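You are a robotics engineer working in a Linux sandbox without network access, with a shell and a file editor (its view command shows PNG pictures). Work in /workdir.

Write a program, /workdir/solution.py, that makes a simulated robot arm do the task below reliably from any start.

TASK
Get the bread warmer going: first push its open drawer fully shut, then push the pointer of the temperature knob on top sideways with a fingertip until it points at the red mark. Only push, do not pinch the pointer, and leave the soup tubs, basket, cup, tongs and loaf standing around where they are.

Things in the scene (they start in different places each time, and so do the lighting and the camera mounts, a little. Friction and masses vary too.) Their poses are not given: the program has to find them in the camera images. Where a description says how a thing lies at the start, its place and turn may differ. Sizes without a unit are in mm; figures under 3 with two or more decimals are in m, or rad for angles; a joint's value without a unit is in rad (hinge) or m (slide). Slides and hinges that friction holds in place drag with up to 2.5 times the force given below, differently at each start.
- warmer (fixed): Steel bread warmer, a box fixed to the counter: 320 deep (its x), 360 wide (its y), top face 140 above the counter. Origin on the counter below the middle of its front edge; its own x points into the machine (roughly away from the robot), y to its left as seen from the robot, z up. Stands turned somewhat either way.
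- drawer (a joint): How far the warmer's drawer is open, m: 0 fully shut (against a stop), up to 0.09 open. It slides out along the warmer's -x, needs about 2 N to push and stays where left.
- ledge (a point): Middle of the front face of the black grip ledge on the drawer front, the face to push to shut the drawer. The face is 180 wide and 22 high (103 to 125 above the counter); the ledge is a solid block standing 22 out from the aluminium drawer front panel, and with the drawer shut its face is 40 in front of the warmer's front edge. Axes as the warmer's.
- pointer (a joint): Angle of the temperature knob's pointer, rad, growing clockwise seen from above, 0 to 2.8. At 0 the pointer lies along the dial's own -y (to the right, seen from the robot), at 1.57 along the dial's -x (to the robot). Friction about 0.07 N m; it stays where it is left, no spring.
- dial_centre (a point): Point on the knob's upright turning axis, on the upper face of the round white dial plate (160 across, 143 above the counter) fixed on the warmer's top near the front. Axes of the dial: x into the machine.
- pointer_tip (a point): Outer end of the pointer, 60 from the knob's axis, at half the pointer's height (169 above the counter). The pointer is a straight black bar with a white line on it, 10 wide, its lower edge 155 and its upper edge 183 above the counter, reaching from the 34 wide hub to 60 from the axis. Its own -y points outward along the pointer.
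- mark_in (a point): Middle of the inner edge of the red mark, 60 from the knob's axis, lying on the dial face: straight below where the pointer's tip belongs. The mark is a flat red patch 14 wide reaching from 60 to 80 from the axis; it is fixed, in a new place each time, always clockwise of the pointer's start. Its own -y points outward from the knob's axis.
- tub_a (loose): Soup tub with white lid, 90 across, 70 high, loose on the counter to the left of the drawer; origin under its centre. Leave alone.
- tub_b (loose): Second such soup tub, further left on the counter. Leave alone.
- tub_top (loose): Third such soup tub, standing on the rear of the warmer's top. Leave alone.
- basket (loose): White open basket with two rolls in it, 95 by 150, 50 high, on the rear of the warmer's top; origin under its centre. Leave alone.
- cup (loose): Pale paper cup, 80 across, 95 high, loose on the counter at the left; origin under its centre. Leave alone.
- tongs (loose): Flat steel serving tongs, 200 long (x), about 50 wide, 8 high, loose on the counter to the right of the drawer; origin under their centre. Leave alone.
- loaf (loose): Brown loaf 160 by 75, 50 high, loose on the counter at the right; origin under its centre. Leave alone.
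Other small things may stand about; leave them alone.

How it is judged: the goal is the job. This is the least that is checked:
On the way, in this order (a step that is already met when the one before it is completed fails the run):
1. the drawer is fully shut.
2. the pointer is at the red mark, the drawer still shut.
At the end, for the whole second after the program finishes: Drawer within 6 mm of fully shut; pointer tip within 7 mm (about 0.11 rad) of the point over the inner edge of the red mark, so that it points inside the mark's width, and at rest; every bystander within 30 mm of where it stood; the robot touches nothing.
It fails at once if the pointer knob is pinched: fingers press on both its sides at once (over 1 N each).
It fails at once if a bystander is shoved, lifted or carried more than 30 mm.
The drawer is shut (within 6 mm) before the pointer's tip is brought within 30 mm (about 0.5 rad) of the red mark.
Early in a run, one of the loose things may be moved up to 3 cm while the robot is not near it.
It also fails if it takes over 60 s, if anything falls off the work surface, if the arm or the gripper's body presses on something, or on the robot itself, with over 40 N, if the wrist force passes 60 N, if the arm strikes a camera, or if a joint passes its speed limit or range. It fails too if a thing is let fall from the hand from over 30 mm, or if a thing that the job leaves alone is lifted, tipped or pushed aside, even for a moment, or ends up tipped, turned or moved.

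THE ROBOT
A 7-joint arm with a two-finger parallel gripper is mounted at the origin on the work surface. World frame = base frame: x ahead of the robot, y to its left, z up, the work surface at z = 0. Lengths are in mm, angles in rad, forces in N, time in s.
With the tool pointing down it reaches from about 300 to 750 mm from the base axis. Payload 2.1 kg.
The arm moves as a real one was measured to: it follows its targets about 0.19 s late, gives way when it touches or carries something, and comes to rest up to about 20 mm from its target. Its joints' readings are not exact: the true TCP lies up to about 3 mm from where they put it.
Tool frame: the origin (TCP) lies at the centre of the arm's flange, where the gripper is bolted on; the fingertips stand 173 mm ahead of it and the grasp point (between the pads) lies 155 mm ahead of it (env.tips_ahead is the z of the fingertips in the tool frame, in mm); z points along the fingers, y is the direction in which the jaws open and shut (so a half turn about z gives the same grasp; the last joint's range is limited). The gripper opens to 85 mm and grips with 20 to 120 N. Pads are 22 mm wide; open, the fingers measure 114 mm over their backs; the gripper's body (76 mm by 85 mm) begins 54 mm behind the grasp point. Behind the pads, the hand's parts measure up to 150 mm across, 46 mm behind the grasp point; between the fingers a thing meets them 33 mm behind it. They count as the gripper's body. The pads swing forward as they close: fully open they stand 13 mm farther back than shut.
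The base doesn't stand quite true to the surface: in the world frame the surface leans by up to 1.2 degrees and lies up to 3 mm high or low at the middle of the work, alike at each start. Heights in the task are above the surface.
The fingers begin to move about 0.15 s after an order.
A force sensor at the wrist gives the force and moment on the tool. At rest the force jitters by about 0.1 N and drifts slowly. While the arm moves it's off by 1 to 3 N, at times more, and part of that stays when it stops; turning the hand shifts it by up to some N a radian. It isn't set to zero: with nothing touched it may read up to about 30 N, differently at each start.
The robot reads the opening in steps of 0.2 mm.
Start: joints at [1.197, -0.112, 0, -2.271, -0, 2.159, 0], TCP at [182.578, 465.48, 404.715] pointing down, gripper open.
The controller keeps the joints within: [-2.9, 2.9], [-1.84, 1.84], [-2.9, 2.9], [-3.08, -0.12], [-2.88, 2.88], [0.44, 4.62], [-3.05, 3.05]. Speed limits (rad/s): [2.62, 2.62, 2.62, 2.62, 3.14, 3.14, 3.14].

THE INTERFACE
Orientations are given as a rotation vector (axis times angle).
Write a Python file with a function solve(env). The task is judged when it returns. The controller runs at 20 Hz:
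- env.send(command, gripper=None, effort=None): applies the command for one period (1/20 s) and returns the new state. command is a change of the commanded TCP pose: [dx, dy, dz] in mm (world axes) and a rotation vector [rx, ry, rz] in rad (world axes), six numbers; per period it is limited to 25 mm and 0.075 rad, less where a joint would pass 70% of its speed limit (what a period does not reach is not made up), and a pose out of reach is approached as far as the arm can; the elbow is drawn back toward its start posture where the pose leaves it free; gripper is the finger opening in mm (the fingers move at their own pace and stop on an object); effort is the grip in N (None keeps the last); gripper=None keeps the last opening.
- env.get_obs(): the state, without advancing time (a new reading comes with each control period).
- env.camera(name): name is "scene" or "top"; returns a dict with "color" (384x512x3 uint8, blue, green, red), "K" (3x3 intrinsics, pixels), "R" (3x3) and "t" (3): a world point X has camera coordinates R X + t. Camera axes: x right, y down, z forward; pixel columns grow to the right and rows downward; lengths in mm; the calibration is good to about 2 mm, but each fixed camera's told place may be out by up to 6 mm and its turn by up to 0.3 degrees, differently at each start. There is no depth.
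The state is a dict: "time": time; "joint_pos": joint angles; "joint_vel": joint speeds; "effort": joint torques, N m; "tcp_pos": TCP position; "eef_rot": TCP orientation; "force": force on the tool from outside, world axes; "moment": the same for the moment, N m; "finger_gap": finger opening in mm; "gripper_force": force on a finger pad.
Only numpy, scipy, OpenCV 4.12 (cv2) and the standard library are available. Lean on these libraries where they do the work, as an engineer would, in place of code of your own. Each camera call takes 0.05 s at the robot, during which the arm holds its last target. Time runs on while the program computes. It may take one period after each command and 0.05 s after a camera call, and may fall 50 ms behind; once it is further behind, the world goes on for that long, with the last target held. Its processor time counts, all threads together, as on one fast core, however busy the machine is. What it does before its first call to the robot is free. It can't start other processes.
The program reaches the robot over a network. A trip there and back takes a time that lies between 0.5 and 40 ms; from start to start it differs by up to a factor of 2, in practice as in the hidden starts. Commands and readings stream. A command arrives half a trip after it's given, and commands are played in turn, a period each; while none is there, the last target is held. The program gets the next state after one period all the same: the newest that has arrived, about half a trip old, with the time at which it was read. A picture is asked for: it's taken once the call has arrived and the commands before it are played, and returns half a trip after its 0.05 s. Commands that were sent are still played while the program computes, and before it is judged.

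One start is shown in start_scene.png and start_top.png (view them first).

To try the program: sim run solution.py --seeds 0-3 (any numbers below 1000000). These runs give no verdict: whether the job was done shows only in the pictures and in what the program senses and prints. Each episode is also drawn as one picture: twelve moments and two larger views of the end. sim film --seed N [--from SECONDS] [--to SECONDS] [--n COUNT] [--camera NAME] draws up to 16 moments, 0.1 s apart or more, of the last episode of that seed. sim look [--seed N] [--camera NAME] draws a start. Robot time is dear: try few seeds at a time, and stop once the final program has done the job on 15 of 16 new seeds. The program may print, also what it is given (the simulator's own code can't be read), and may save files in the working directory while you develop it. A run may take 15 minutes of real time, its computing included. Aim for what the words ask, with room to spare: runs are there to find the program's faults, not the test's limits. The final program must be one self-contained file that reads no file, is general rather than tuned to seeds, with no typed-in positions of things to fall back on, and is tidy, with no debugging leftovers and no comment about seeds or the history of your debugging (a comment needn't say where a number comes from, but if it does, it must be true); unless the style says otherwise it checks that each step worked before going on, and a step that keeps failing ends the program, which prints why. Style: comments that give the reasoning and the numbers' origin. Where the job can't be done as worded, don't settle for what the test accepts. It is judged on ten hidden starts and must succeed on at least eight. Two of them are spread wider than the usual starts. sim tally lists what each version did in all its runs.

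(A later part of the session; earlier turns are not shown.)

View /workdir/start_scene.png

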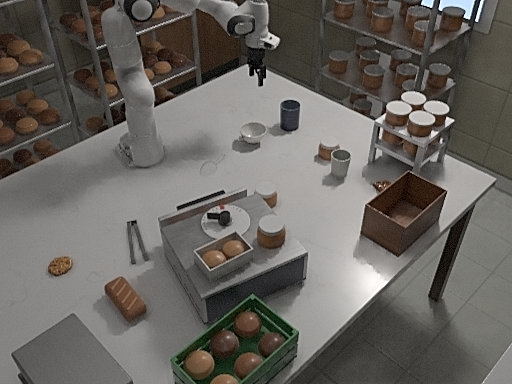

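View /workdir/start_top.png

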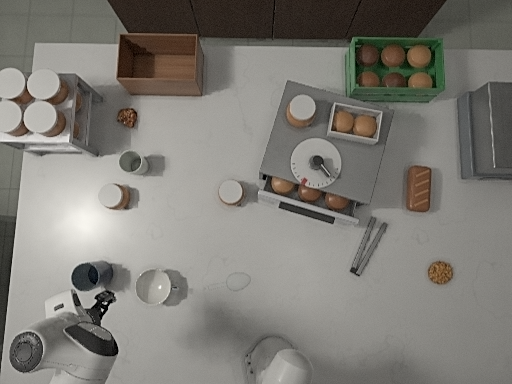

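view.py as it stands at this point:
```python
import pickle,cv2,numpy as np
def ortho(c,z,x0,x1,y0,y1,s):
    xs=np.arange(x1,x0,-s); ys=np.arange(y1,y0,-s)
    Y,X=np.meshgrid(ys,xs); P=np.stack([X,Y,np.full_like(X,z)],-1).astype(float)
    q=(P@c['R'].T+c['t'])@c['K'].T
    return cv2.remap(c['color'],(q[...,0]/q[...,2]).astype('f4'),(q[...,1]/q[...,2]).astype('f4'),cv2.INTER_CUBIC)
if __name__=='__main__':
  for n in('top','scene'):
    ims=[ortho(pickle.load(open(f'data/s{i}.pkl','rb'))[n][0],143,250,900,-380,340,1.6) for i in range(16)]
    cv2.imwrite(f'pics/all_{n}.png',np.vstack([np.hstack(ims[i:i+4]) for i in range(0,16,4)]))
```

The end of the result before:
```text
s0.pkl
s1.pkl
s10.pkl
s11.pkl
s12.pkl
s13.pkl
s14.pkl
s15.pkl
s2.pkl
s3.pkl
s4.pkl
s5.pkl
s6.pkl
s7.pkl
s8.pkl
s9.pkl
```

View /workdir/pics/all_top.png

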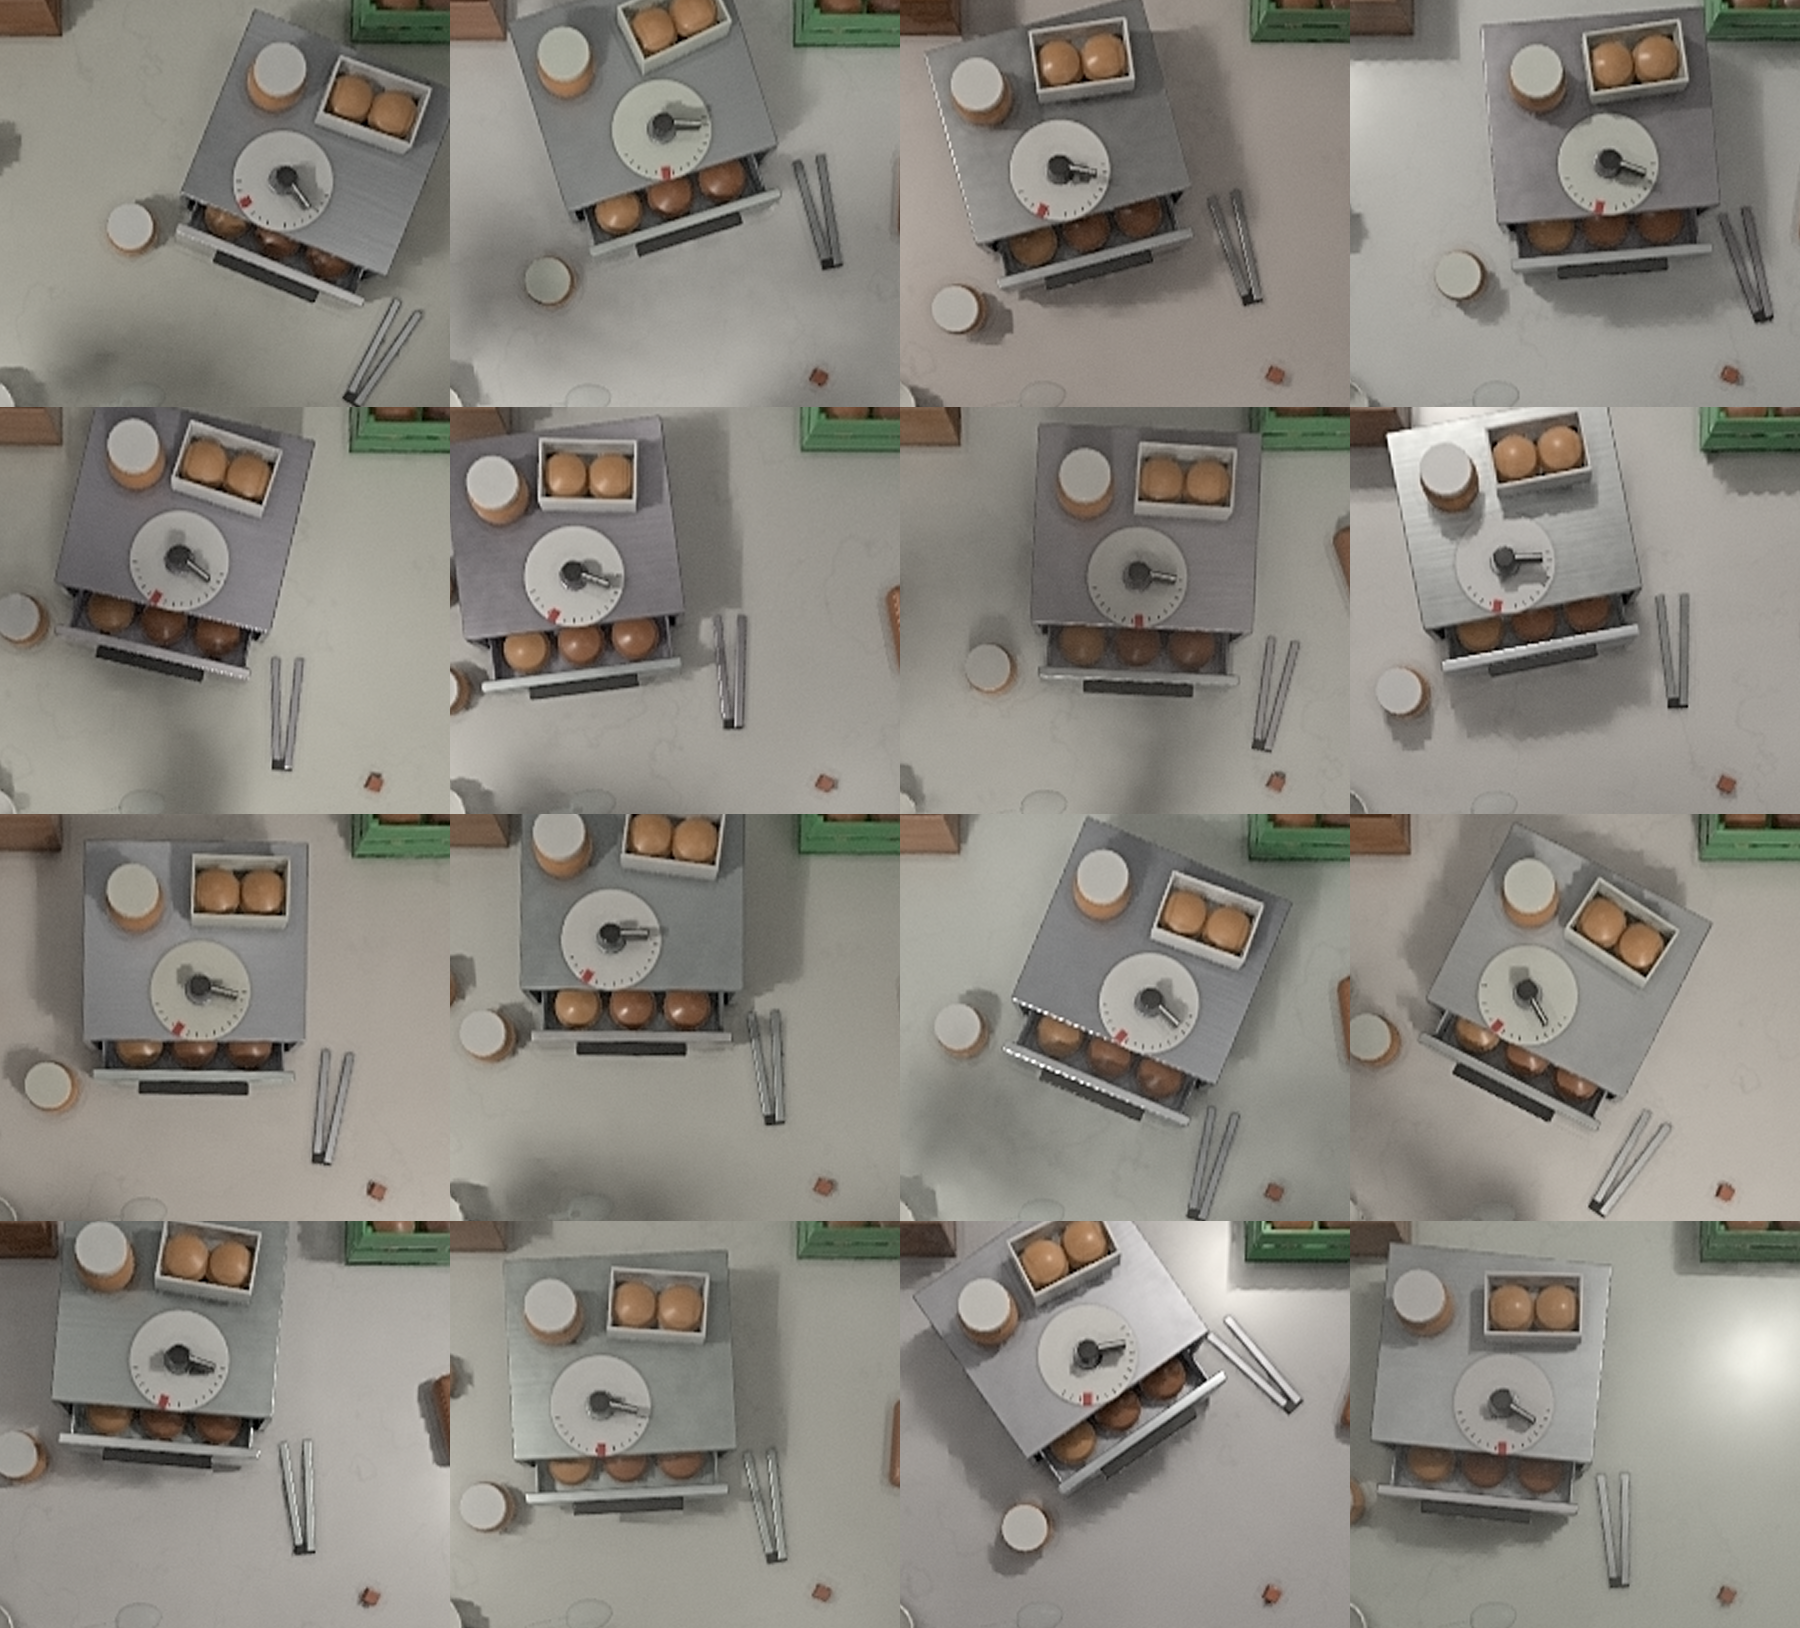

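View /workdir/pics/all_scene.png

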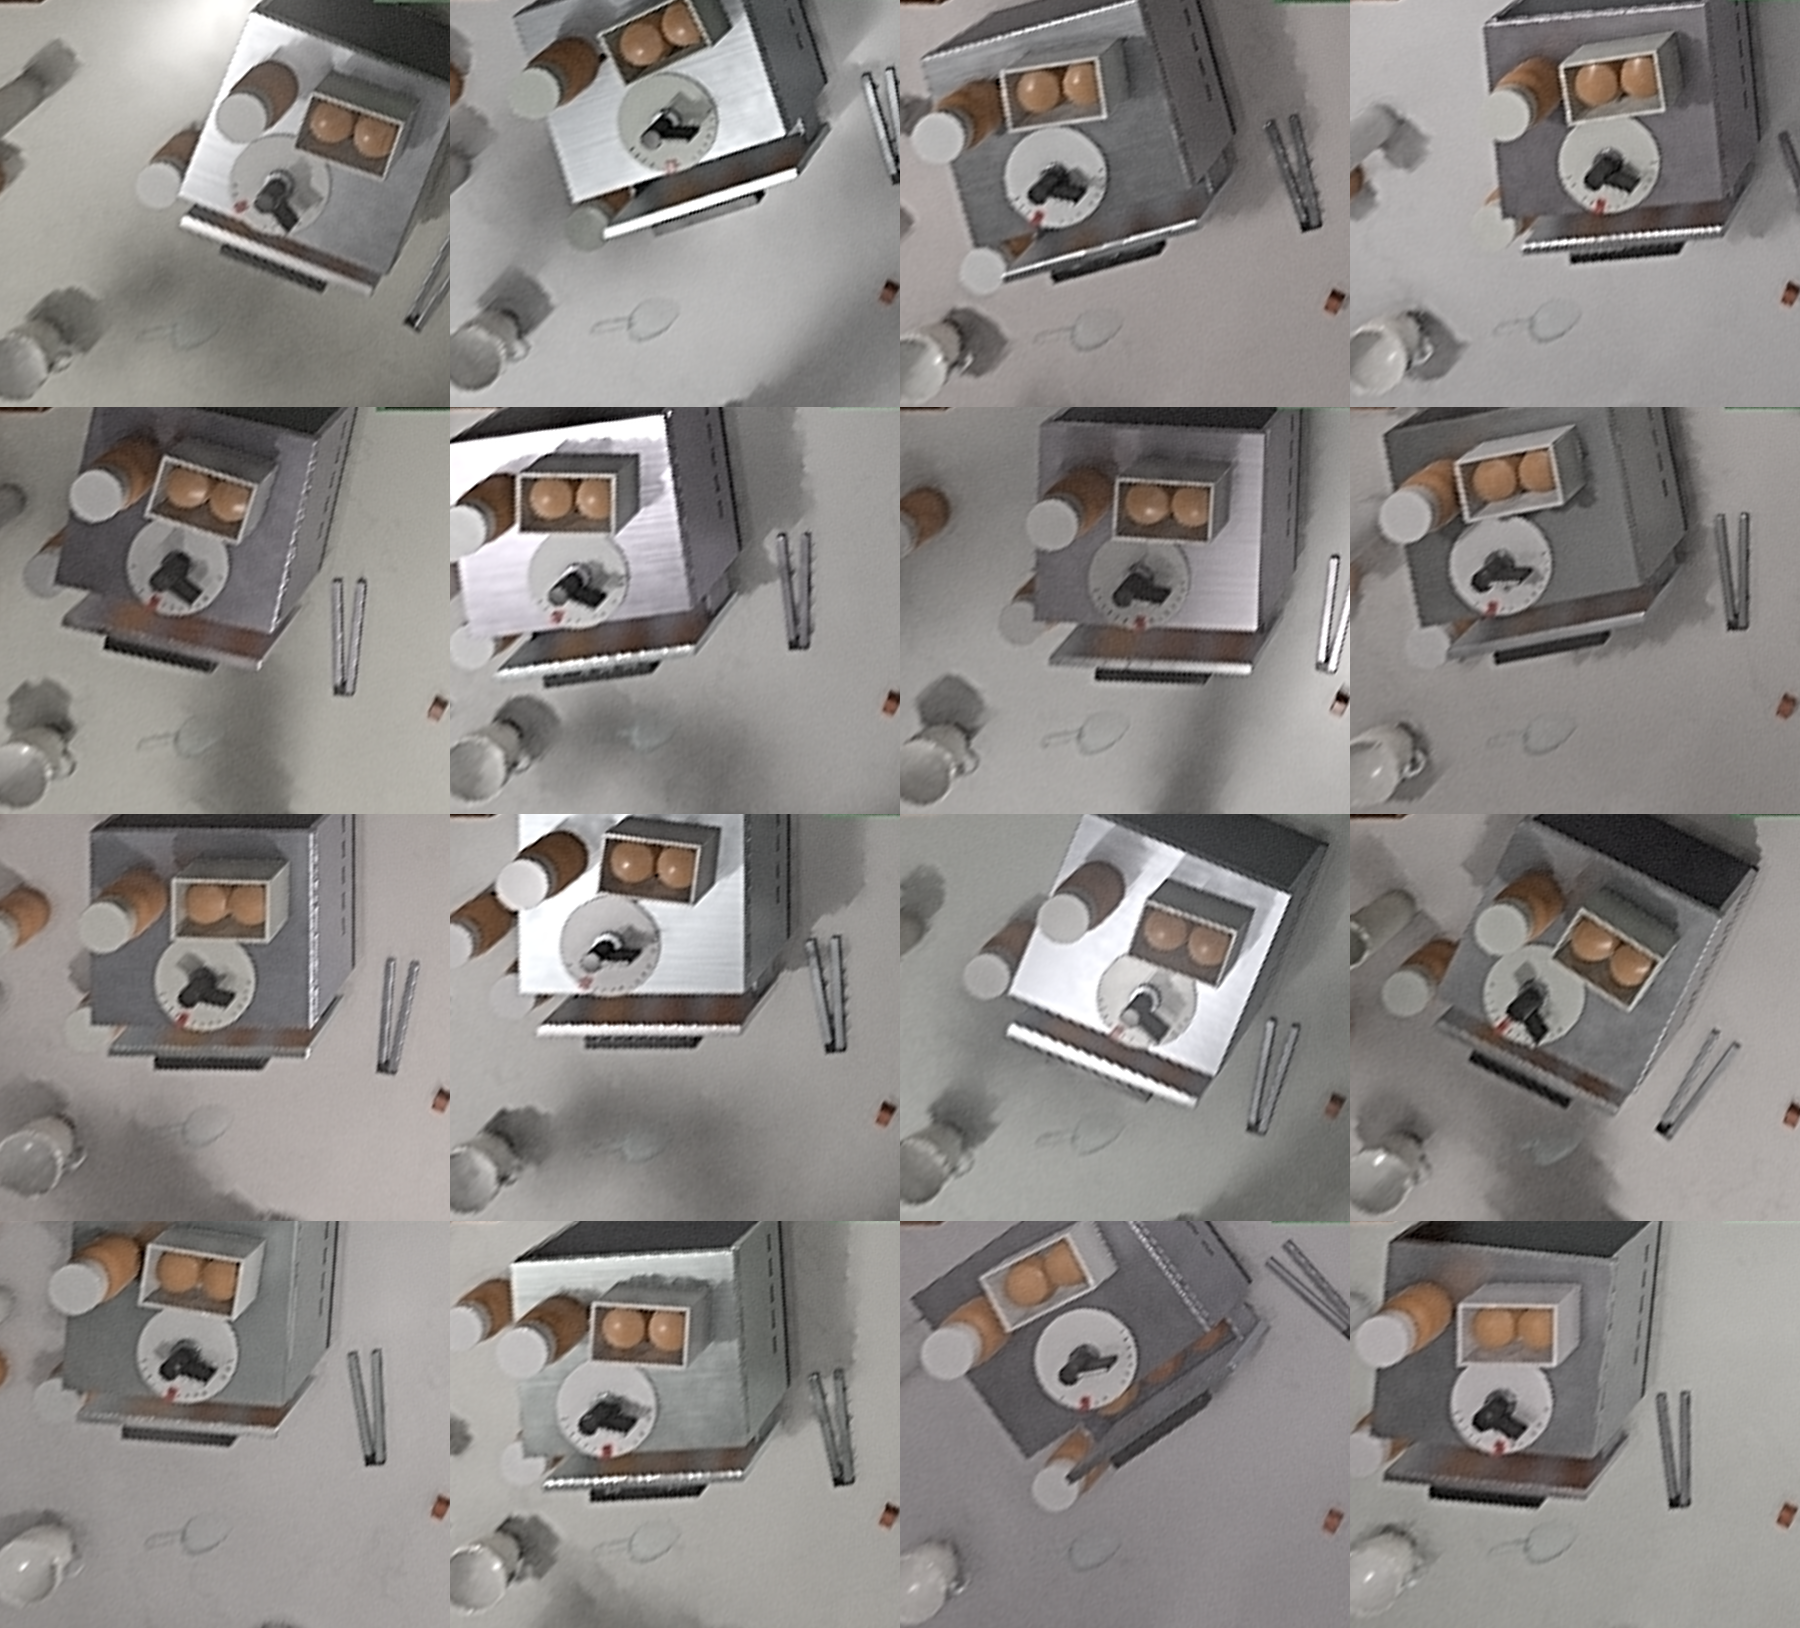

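```bash
cd /workdir; cat > v2.py <<'E'
from view import *
C=[(283,180),(661,129),(1060,170),(1608,163),(180,560),(573,576),(1137,577),(1506,567),(200,990),(611,939),(1149,1002),(1527,994),(179,1360),(600,1405),(1087,1355),(1503,1404)]
ims=[]
for i,(u,v) in enumerate(C):
    x=900-(v-407*(i//4))*1.6; y=340-(u-450*(i%4))*1.6
    print(i,round(x),round(y))
    d=pickle.load(open(f'data/s{i}.pkl','rb'))['top']
    c=dict(d[0]); c['color']=np.mean([k['color'] for k in d],0).astype('u1')
    ims.append(ortho(c,143,x-100,x+100,y-100,y+100,.45)[:440,:440])
    if i==0: print(np.std(d[0]['color'].astype(float)-d[1]['color'])/1.41)
cv2.imwrite(f'pics/z.png',np.vstack([np.hstack(ims[i:i+4]) for i in range(0,16,4)]))
E
python3 v2.py
```

View /workdir/pics/z.png

```text
0 612 -113
2.27636789773755
1 694 2
2 628 84
3 639 -73
4 655 52
5 630 143
6 628 -39
7 644 90
8 618 20
9 700 82
10 599 -58
11 612 57
12 678 54
13 606 100
14 686 41
15 607 95
```

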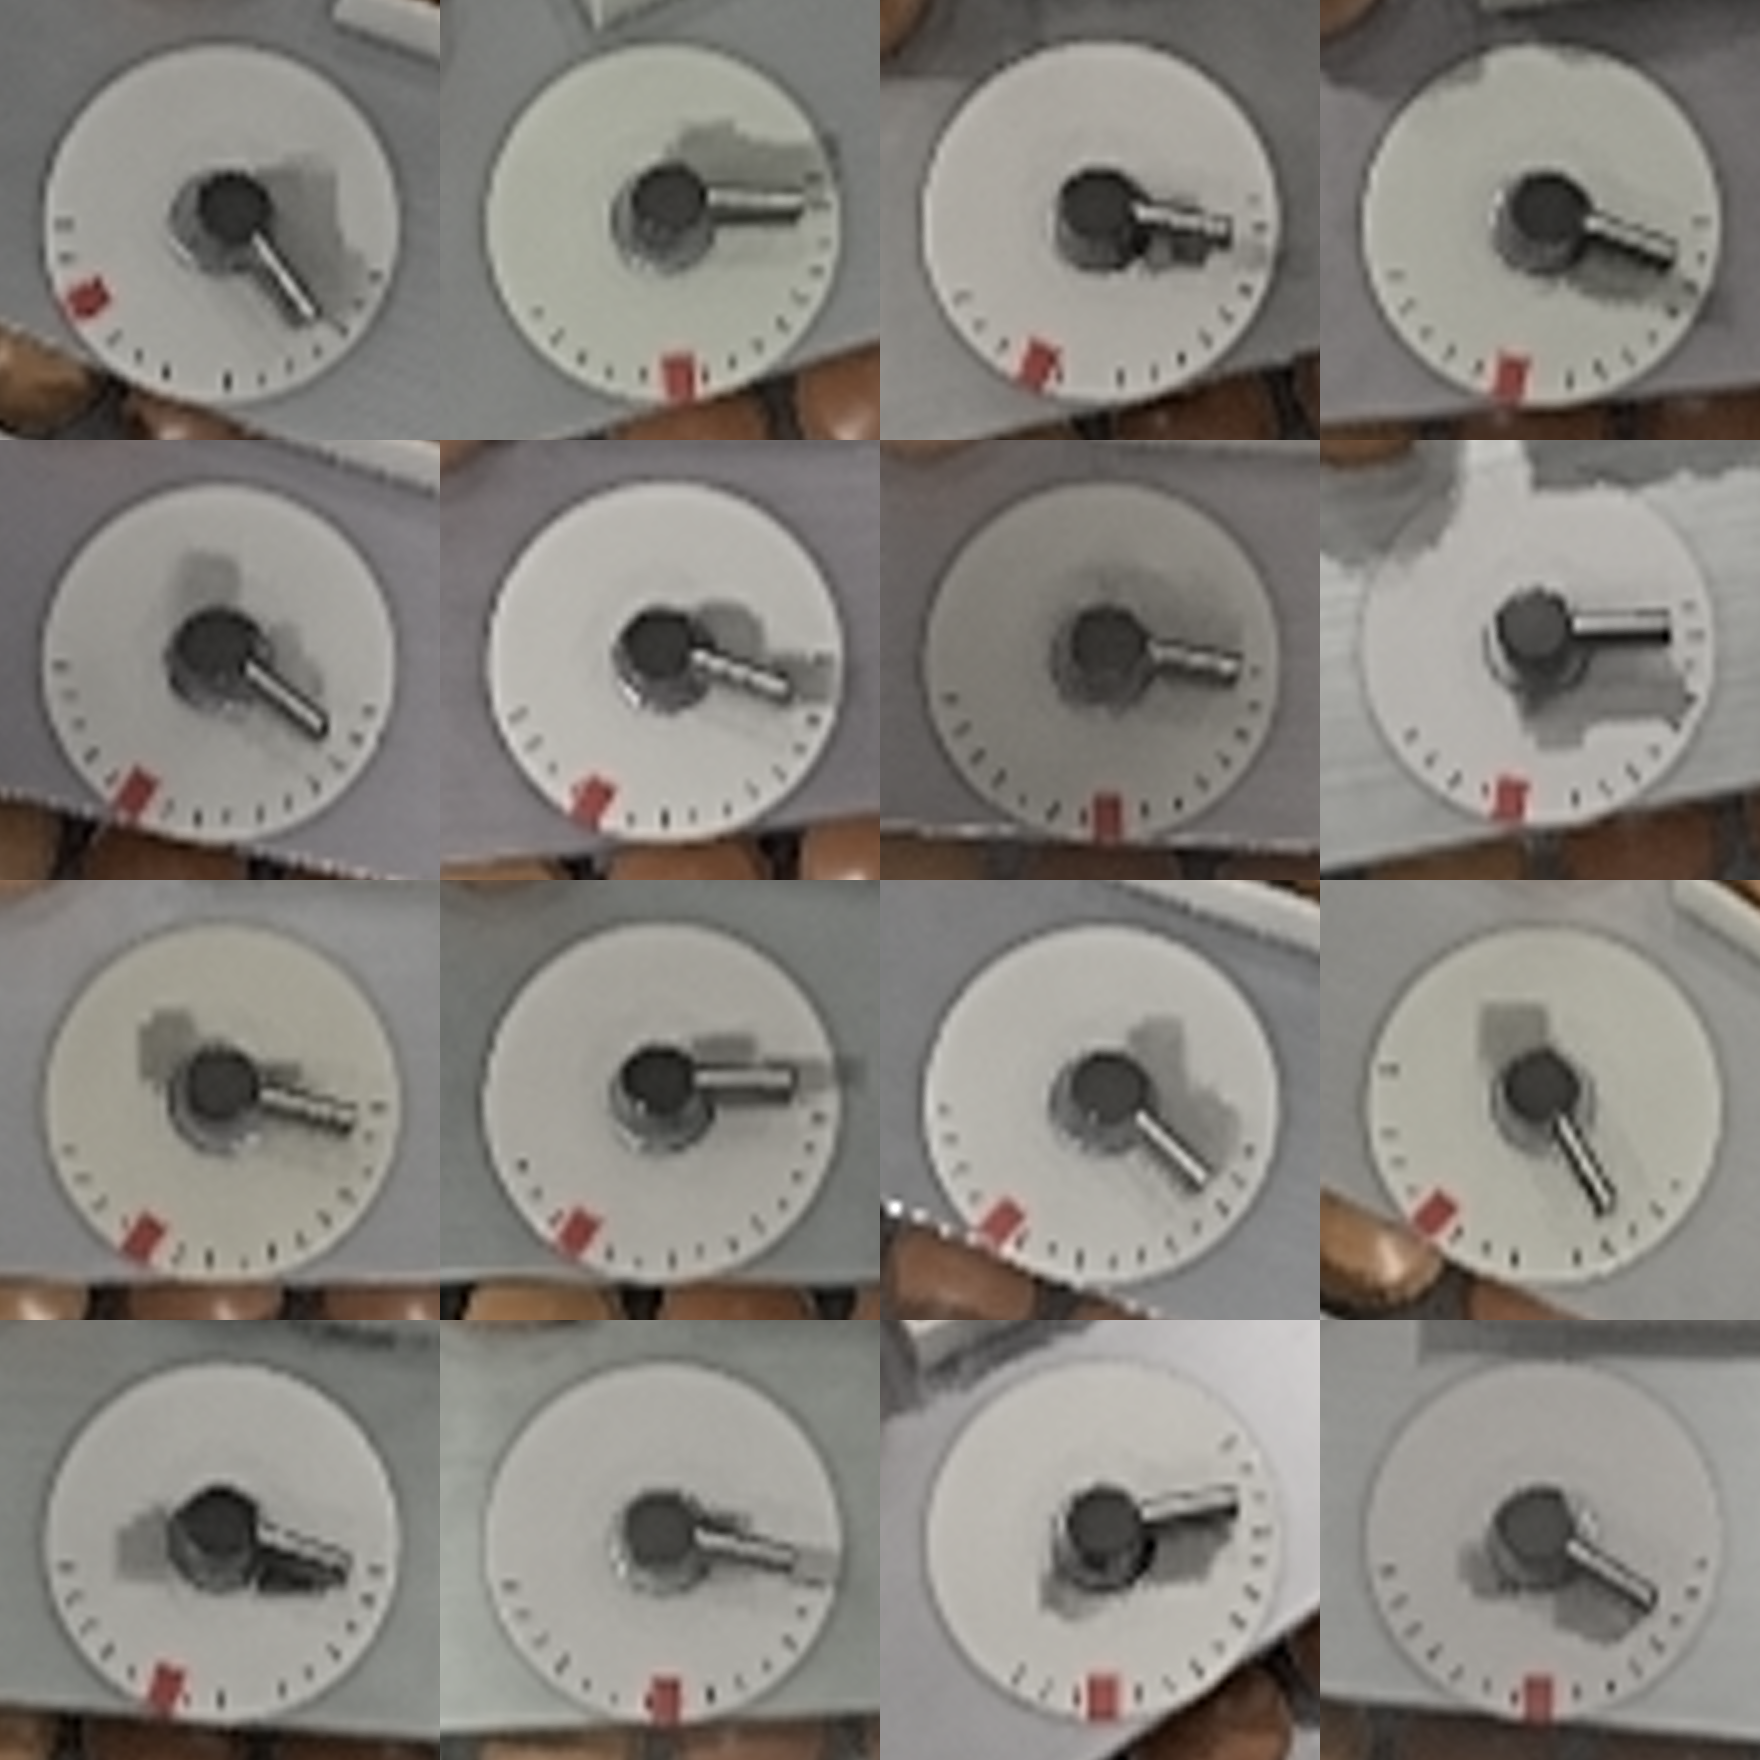

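```bash
cd /workdir; cat > vis.py <<'E'
import cv2
import numpy as np
from scipy.ndimage import gaussian_filter1d, uniform_filter1d
from scipy.optimize import least_squares

DIAL_Z, DIAL_R = 143.0, 80.0
HUB_R = 17.0
POINTER_TOP_Z = 183.0
WARMER_TOP_Z = 140.0
LEDGE_TOP_Z, LEDGE_WIDTH, LEDGE_DEPTH, LEDGE_SHUT = 125.0, 180.0, 22.0, 40.0
DRAWER_TRAVEL = 90.0


class Failure(Exception):
    """A step did not work; the message says why."""


def unit(angle):
    """Horizontal unit vector(s) at an angle counted anticlockwise from world x."""
    return np.stack([np.cos(angle), np.sin(angle)], axis=-1)


def wrap(angle):
    return (angle + np.pi) % (2 * np.pi) - np.pi


class View:
    """A picture from the top camera that can be read at world points of known height."""

    def __init__(self, shots):
        self.K, self.R, self.t = (np.asarray(shots[0][key]) for key in "KRt")
        bgr = np.mean([shot["color"] for shot in shots], axis=0).astype(np.float32)
        blue, green, red = cv2.split(bgr)
        # On a log scale a contrast is a ratio, the same in bright and in dim light.
        self.shade = np.log(bgr.mean(axis=2) + 10)
        # Red has green = blue; bread and soup have green > blue, which counts against them.
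        self.redness = (red - green - 2 * np.abs(green - blue)) / (red + 10)

    def read(self, image, xy, z):
        """Values of image at a 2-D array of world points xy, all at height z."""
        world = np.concatenate([xy, np.full(xy.shape[:-1] + (1,), z)], axis=-1)
        pixel = (world @ self.R.T + self.t) @ self.K.T
        uv = (pixel[..., :2] / pixel[..., 2:]).astype(np.float32)
        return cv2.remap(image, uv, None, cv2.INTER_CUBIC, borderMode=cv2.BORDER_REPLICATE)


def grid(origin, yaw, along, across):
    """World points on a grid turned by yaw: rows step along its x, columns along its y."""
    return origin + along[:, None, None] * unit(yaw) + across[None, :, None] * unit(yaw + np.pi / 2)


def polar(centre, angles, radii):
    """World points on rays from centre: one row per angle, one column per radius."""
    return centre + unit(angles)[:, None] * radii[None, :, None]


def find_dial(view):
    """The knob's axis: the centre of a round edge of the dial's size with a dark hub in it."""
    step = 2.5  # mm, a little finer than the camera's pixel (3 mm at the dial)
    points = grid(np.zeros(2), 0.0, np.arange(250, 1000, step), np.arange(-550, 550, step))
    shade = view.read(view.shade, points, DIAL_Z)
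    # Glare can make the steel brighter than the dial, so only the edge's direction is used:
    # squaring the complex gradient drops its sign, dividing drops its strength.
    slope = cv2.Sobel(shade, cv2.CV_32F, 0, 1) + 1j * cv2.Sobel(shade, cv2.CV_32F, 1, 0)
    edge = slope**2 / (np.abs(slope) ** 2 + 0.15**2)
    span = np.arange(-36, 37) * step
    offset = span[:, None] + 1j * span[None, :]
    ring = np.abs(np.abs(offset) - DIAL_R) < step
    ring = ring * np.exp(2j * np.angle(offset)) / ring.sum()
    roundness = cv2.filter2D(edge.real, -1, ring.real) + cv2.filter2D(edge.imag, -1, ring.imag)
    hub, face = np.abs(offset) < HUB_R, np.abs(np.abs(offset) - 50) < 15
    darkness = cv2.filter2D(shade, -1, face / face.sum() - hub / hub.sum())
    score = roundness * np.clip(darkness / 0.4, 0, 1)
    best = np.unravel_index(score.argmax(), score.shape)
    print('dial score',score[best].round(2), darkness[best].round(2), np.where(np.linalg.norm(points-points[best],axis=-1)>30,score,0).max().round(2),end=' ')
    if score[best] < 0.2:
        raise Failure("the dial is not to be seen")

    # Refine: fit a circle to the steepest point on each ray; the loss discounts shadows.
    angles, radii = np.linspace(0, 2 * np.pi, 120, endpoint=False), np.arange(-5, 5.1, 0.25) + DIAL_R
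    rays = polar(points[best], angles, radii)
    fall = -gaussian_filter1d(view.read(view.shade, rays, DIAL_Z), 3, axis=1, order=1, mode="nearest")
    rim = rays[np.arange(len(angles)), fall.argmax(axis=1)]
    fit = least_squares(lambda p: np.linalg.norm(rim - p[:2], axis=1) - p[2],
                        [*points[best], DIAL_R], loss="cauchy", f_scale=0.7)
    print('R',fit.x[2].round(1),end=' ')
    return fit.x[:2]


def find_mark(view, centre):
    """World bearing of the red mark from the knob's axis."""
    angles = np.arange(0, 2 * np.pi, 0.01)
    red = view.read(view.redness, polar(centre, angles, np.arange(63.0, 76)), DIAL_Z).mean(axis=1)
    red -= np.median(red)
    peak = uniform_filter1d(red, 20, mode="wrap").argmax()  # 14 mm wide at 70 mm: 0.2 rad
    print('red',red[peak].round(2),end=' ')
    if red[peak] < 0.08:
        raise Failure("the red mark is not to be seen")
    away = wrap(angles - angles[peak])
    weight = np.clip(red - 0.3 * red[peak], 0, 0.5 * red[peak]) * (np.abs(away) < 0.25)
    return angles[peak] + np.average(away, weights=weight)


def find_pointer(view, centre):
    """World bearing of the pointer: a white line with the black bar on both sides of it."""
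    angles = np.arange(0, 2 * np.pi, 0.005)
    line = polar(centre, angles, np.arange(25.0, 57, 1.5))
    side = 4.0 * unit(angles + np.pi / 2)[:, None]  # the bar is 10 wide, the line in its middle
    middle, left, right = (np.exp(view.read(view.shade, line + k * side, POINTER_TOP_Z)) for k in (0, 1, -1))
    ridge = (2 * middle - left - right).mean(axis=1) / (2 * np.median(middle))
    ridge = gaussian_filter1d(ridge, 3, mode="wrap")
    b=ridge.argmax()
    print('ridge',ridge.max().round(2),ridge[np.abs(wrap(angles-angles[b]))>.3].max().round(2),end=' ')
    if ridge.max() < 0.12:
        raise Failure("the pointer is not to be seen")
    return angles[ridge.argmax()]


def find_front(view, centre):
    """The warmer's turn, and the middle of its front edge as far as x is concerned."""
    along, across = np.arange(-220.0, -70), np.arange(-130.0, 131, 4)

    def edges(yaw):
        shade = view.read(view.shade, grid(centre, yaw, along, across), WARMER_TOP_Z)
        return gaussian_filter1d(shade.mean(axis=1), 1.0, order=1, mode="nearest")

    # The front edge, the drawer panel and the ledge are parallel: averaged along
    # the right direction they stay sharp, along any other they smear out.
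    yaw = 0.0
    for reach, step in ((1.0, 0.02), (0.02, 0.002)):
        yaw = max(yaw + np.arange(-reach, reach, step), key=lambda a: np.sum(edges(a) ** 2))
    near = along > -100
    return yaw, along[near][edges(yaw)[near].argmax()]


def find_ledge(view, centre, yaw):
    """Middle of the ledge's front face, along the warmer's x and y from the knob's axis."""
    along, across = np.arange(-270.0, -60), np.arange(-200.0, 201, 2)
    shade = view.read(view.shade, grid(centre, yaw, along, across), LEDGE_TOP_Z)

    def box(depth, width, dx=0, dy=0):
        return np.roll(cv2.blur(shade, (int(width / 2) | 1, int(depth) | 1)), (-int(dx), -int(dy / 2)), (0, 1))

    top = box(LEDGE_DEPTH - 4, LEDGE_WIDTH - 6)
    front, back = (box(6, LEDGE_WIDTH - 6, dx=k * (LEDGE_DEPTH / 2 + 5)) - top for k in (-1, 1))
    ends = sum(box(LEDGE_DEPTH - 4, 14, dy=k * (LEDGE_WIDTH / 2 + 8)) - top for k in (-1, 1))
    score = np.cbrt(np.maximum(front, 0) * np.maximum(back, 0) * np.maximum(ends / 2, 0))[20:-20, 55:-55]
    row, col = np.unravel_index(score.argmax(), score.shape)
    print('ledge',score.max().round(2),score[np.abs(np.arange(len(score))-row)>15].max().round(2),end=' ')
    return np.array([along[row + 20] - LEDGE_DEPTH / 2, across[col + 55]])
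E
cat > tv.py <<'E'
from vis import *
import pickle,time,glob,sys
ims=[];ims2=[]
for i in range(16):
    d=pickle.load(open(f'data/s{i}.pkl','rb'))['top']; t=time.process_time()
    v=View(d); c=find_dial(v); m=find_mark(v,c); p=find_pointer(v,c); yaw,fr=find_front(v,c); l=find_ledge(v,c,yaw)
    print('|',i,c.round(1),'yaw %.3f front %.1f'%(yaw,fr),l,'open',fr-40-l[0],'p %.2f m %.2f'%(wrap(yaw-np.pi/2-p),wrap(yaw-np.pi/2-m)),'t %.2f'%(time.process_time()-t))
    col=np.mean([k['color'] for k in d],0).astype('u1')
    s=np.arange(88,-88,-.4)
    im=v.read(col,grid(c,p,s,s),183); im[::6,220]=(0,255,0); cv2.circle(im,(220,220),42,(0,255,0)); ims.append(im)
    im=v.read(col,grid(c,yaw,np.arange(100,-260,-1.),np.arange(220,-220,-1.)),125)
    cv2.rectangle(im,(int(220-l[1]-90),int(100-l[0])),(int(220-l[1]+90),int(100-l[0]-22)),(0,255,0)); ims2.append(im)
for n,I in(('a',ims),('b',ims2)): cv2.imwrite(f'pics/{n}.png',np.vstack([np.hstack(I[i:i+4]) for i in range(0,16,4)]))
E
python3 tv.py
```

View /workdir/pics/a.png

View /workdir/pics/b.png

```text
dial score 0.91 0.81 0.39 R 80.1 red 0.44 ridge 0.63 0.02 ledge 1.01 0.48 | 0 [ 611.2 -111.9] yaw -0.384 front -80.0 [-161.  -34.] open 41.0 p 0.57 m 2.24 t 0.59
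dial score 0.89 0.72 0.39 R 79.7 red 0.47 ridge 0.35 0.04 ledge 0.93 0.56 | 1 [693.5   2.1] yaw 0.306 front -80.0 [-181.    6.] open 61.0 p 0.36 m 1.77 t 0.75
dial score 0.93 0.95 0.39 R 80.5 red 0.42 ridge 0.39 0.05 ledge 0.63 0.54 | 2 [628.6  84.9] yaw 0.264 front -82.0 [-179.  -20.] open 57.0 p 0.50 m 2.25 t 0.24
dial score 0.91 0.89 0.33 R 80.6 red 0.45 ridge 0.36 0.03 ledge 0.7 0.42 | 3 [638.5 -72.3] yaw 0.086 front -81.0 [-177.    6.] open 56.0 p 0.47 m 1.86 t 0.52
dial score 0.88 0.85 0.39 R 79.7 red 0.43 ridge 0.54 0.06 ledge 1.0 0.49 | 4 [654.9  53.7] yaw -0.234 front -80.0 [-180.   10.] open 60.0 p 0.45 m 1.90 t 0.50
dial score 0.89 0.9 0.35 R 80.3 red 0.42 ridge 0.42 0.04 ledge 0.89 0.44 | 5 [629.9 142. ] yaw 0.126 front -80.0 [-186.    8.] open 66.0 p 0.48 m 2.18 t 0.29
dial score 0.88 0.65 0.32 R 80.1 red 0.35 ridge 0.46 0.05 ledge 0.81 0.38 | 6 [628.4 -38.9] yaw -0.044 front -81.0 [-187.  -10.] open 66.0 p 0.18 m 1.49 t 0.27
dial score 0.61 0.82 0.36 R 79.4 red 0.38 ridge 0.37 0.03 ledge 0.58 0.44 | 7 [651.6  92.2] yaw 0.192 front -81.0 [-173.  -30.] open 52.0 p 0.23 m 1.94 t 0.24
dial score 0.89 0.79 0.44 R 79.8 red 0.45 ridge 0.35 0.03 ledge 1.08 0.63 | 8 [617.6  20.1] yaw -0.012 front -80.0 [-164.    8.] open 44.0 p 0.25 m 2.08 t 0.28
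dial score 0.89 0.86 0.33 R 80.2 red 0.43 ridge 0.35 0.03 ledge 1.04 0.46 | 9 [700.  83.] yaw -0.008 front -81.0 [-183.  -34.] open 62.0 p 0.01 m 2.13 t 0.23
dial score 0.92 0.72 0.33 R 80.0 red 0.39 ridge 0.58 0.07 ledge 0.73 0.3 | 10 [598.2 -57.8] yaw -0.394 front -81.0 [-180.   28.] open 59.0 p 0.38 m 1.88 t 0.30
dial score 0.87 0.8 0.41 R 79.6 red 0.45 ridge 0.6 0.07 ledge 1.06 0.61 | 11 [610.6  56.2] yaw -0.468 front -79.0 [-166.  -34.] open 47.0 p 0.59 m 1.89 t 0.28
dial score 0.86 0.92 0.35 R 79.9 red 0.43 ridge 0.29 0.03 ledge 0.83 0.69 | 12 [678.   53.7] yaw -0.084 front -81.0 [-167.   22.] open 46.0 p 0.30 m 1.85 t 0.48
dial score 0.87 0.74 0.32 R 80.1 red 0.36 ridge 0.34 0.04 ledge 0.64 0.31 | 13 [605.4  99.9] yaw 0.046 front -81.0 [-172.  -38.] open 51.0 p 0.29 m 1.60 t 1.08
dial score 0.66 0.91 0.39 R 79.5 red 0.38 ridge 0.3 0.02 ledge 0.71 0.5 | 14 [686.7  40.4] yaw 0.614 front -82.0 [-100.  -90.] open -22.0 p 0.49 m 2.19 t 0.31
dial score 0.76 0.66 0.32 R 79.4 red 0.31 ridge 0.34 0.03 ledge 0.37 0.36 | 15 [608.6  94.7] yaw -0.102 front -81.0 [-186.   30.] open 65.0 p 0.50 m 1.50 t 0.25
```

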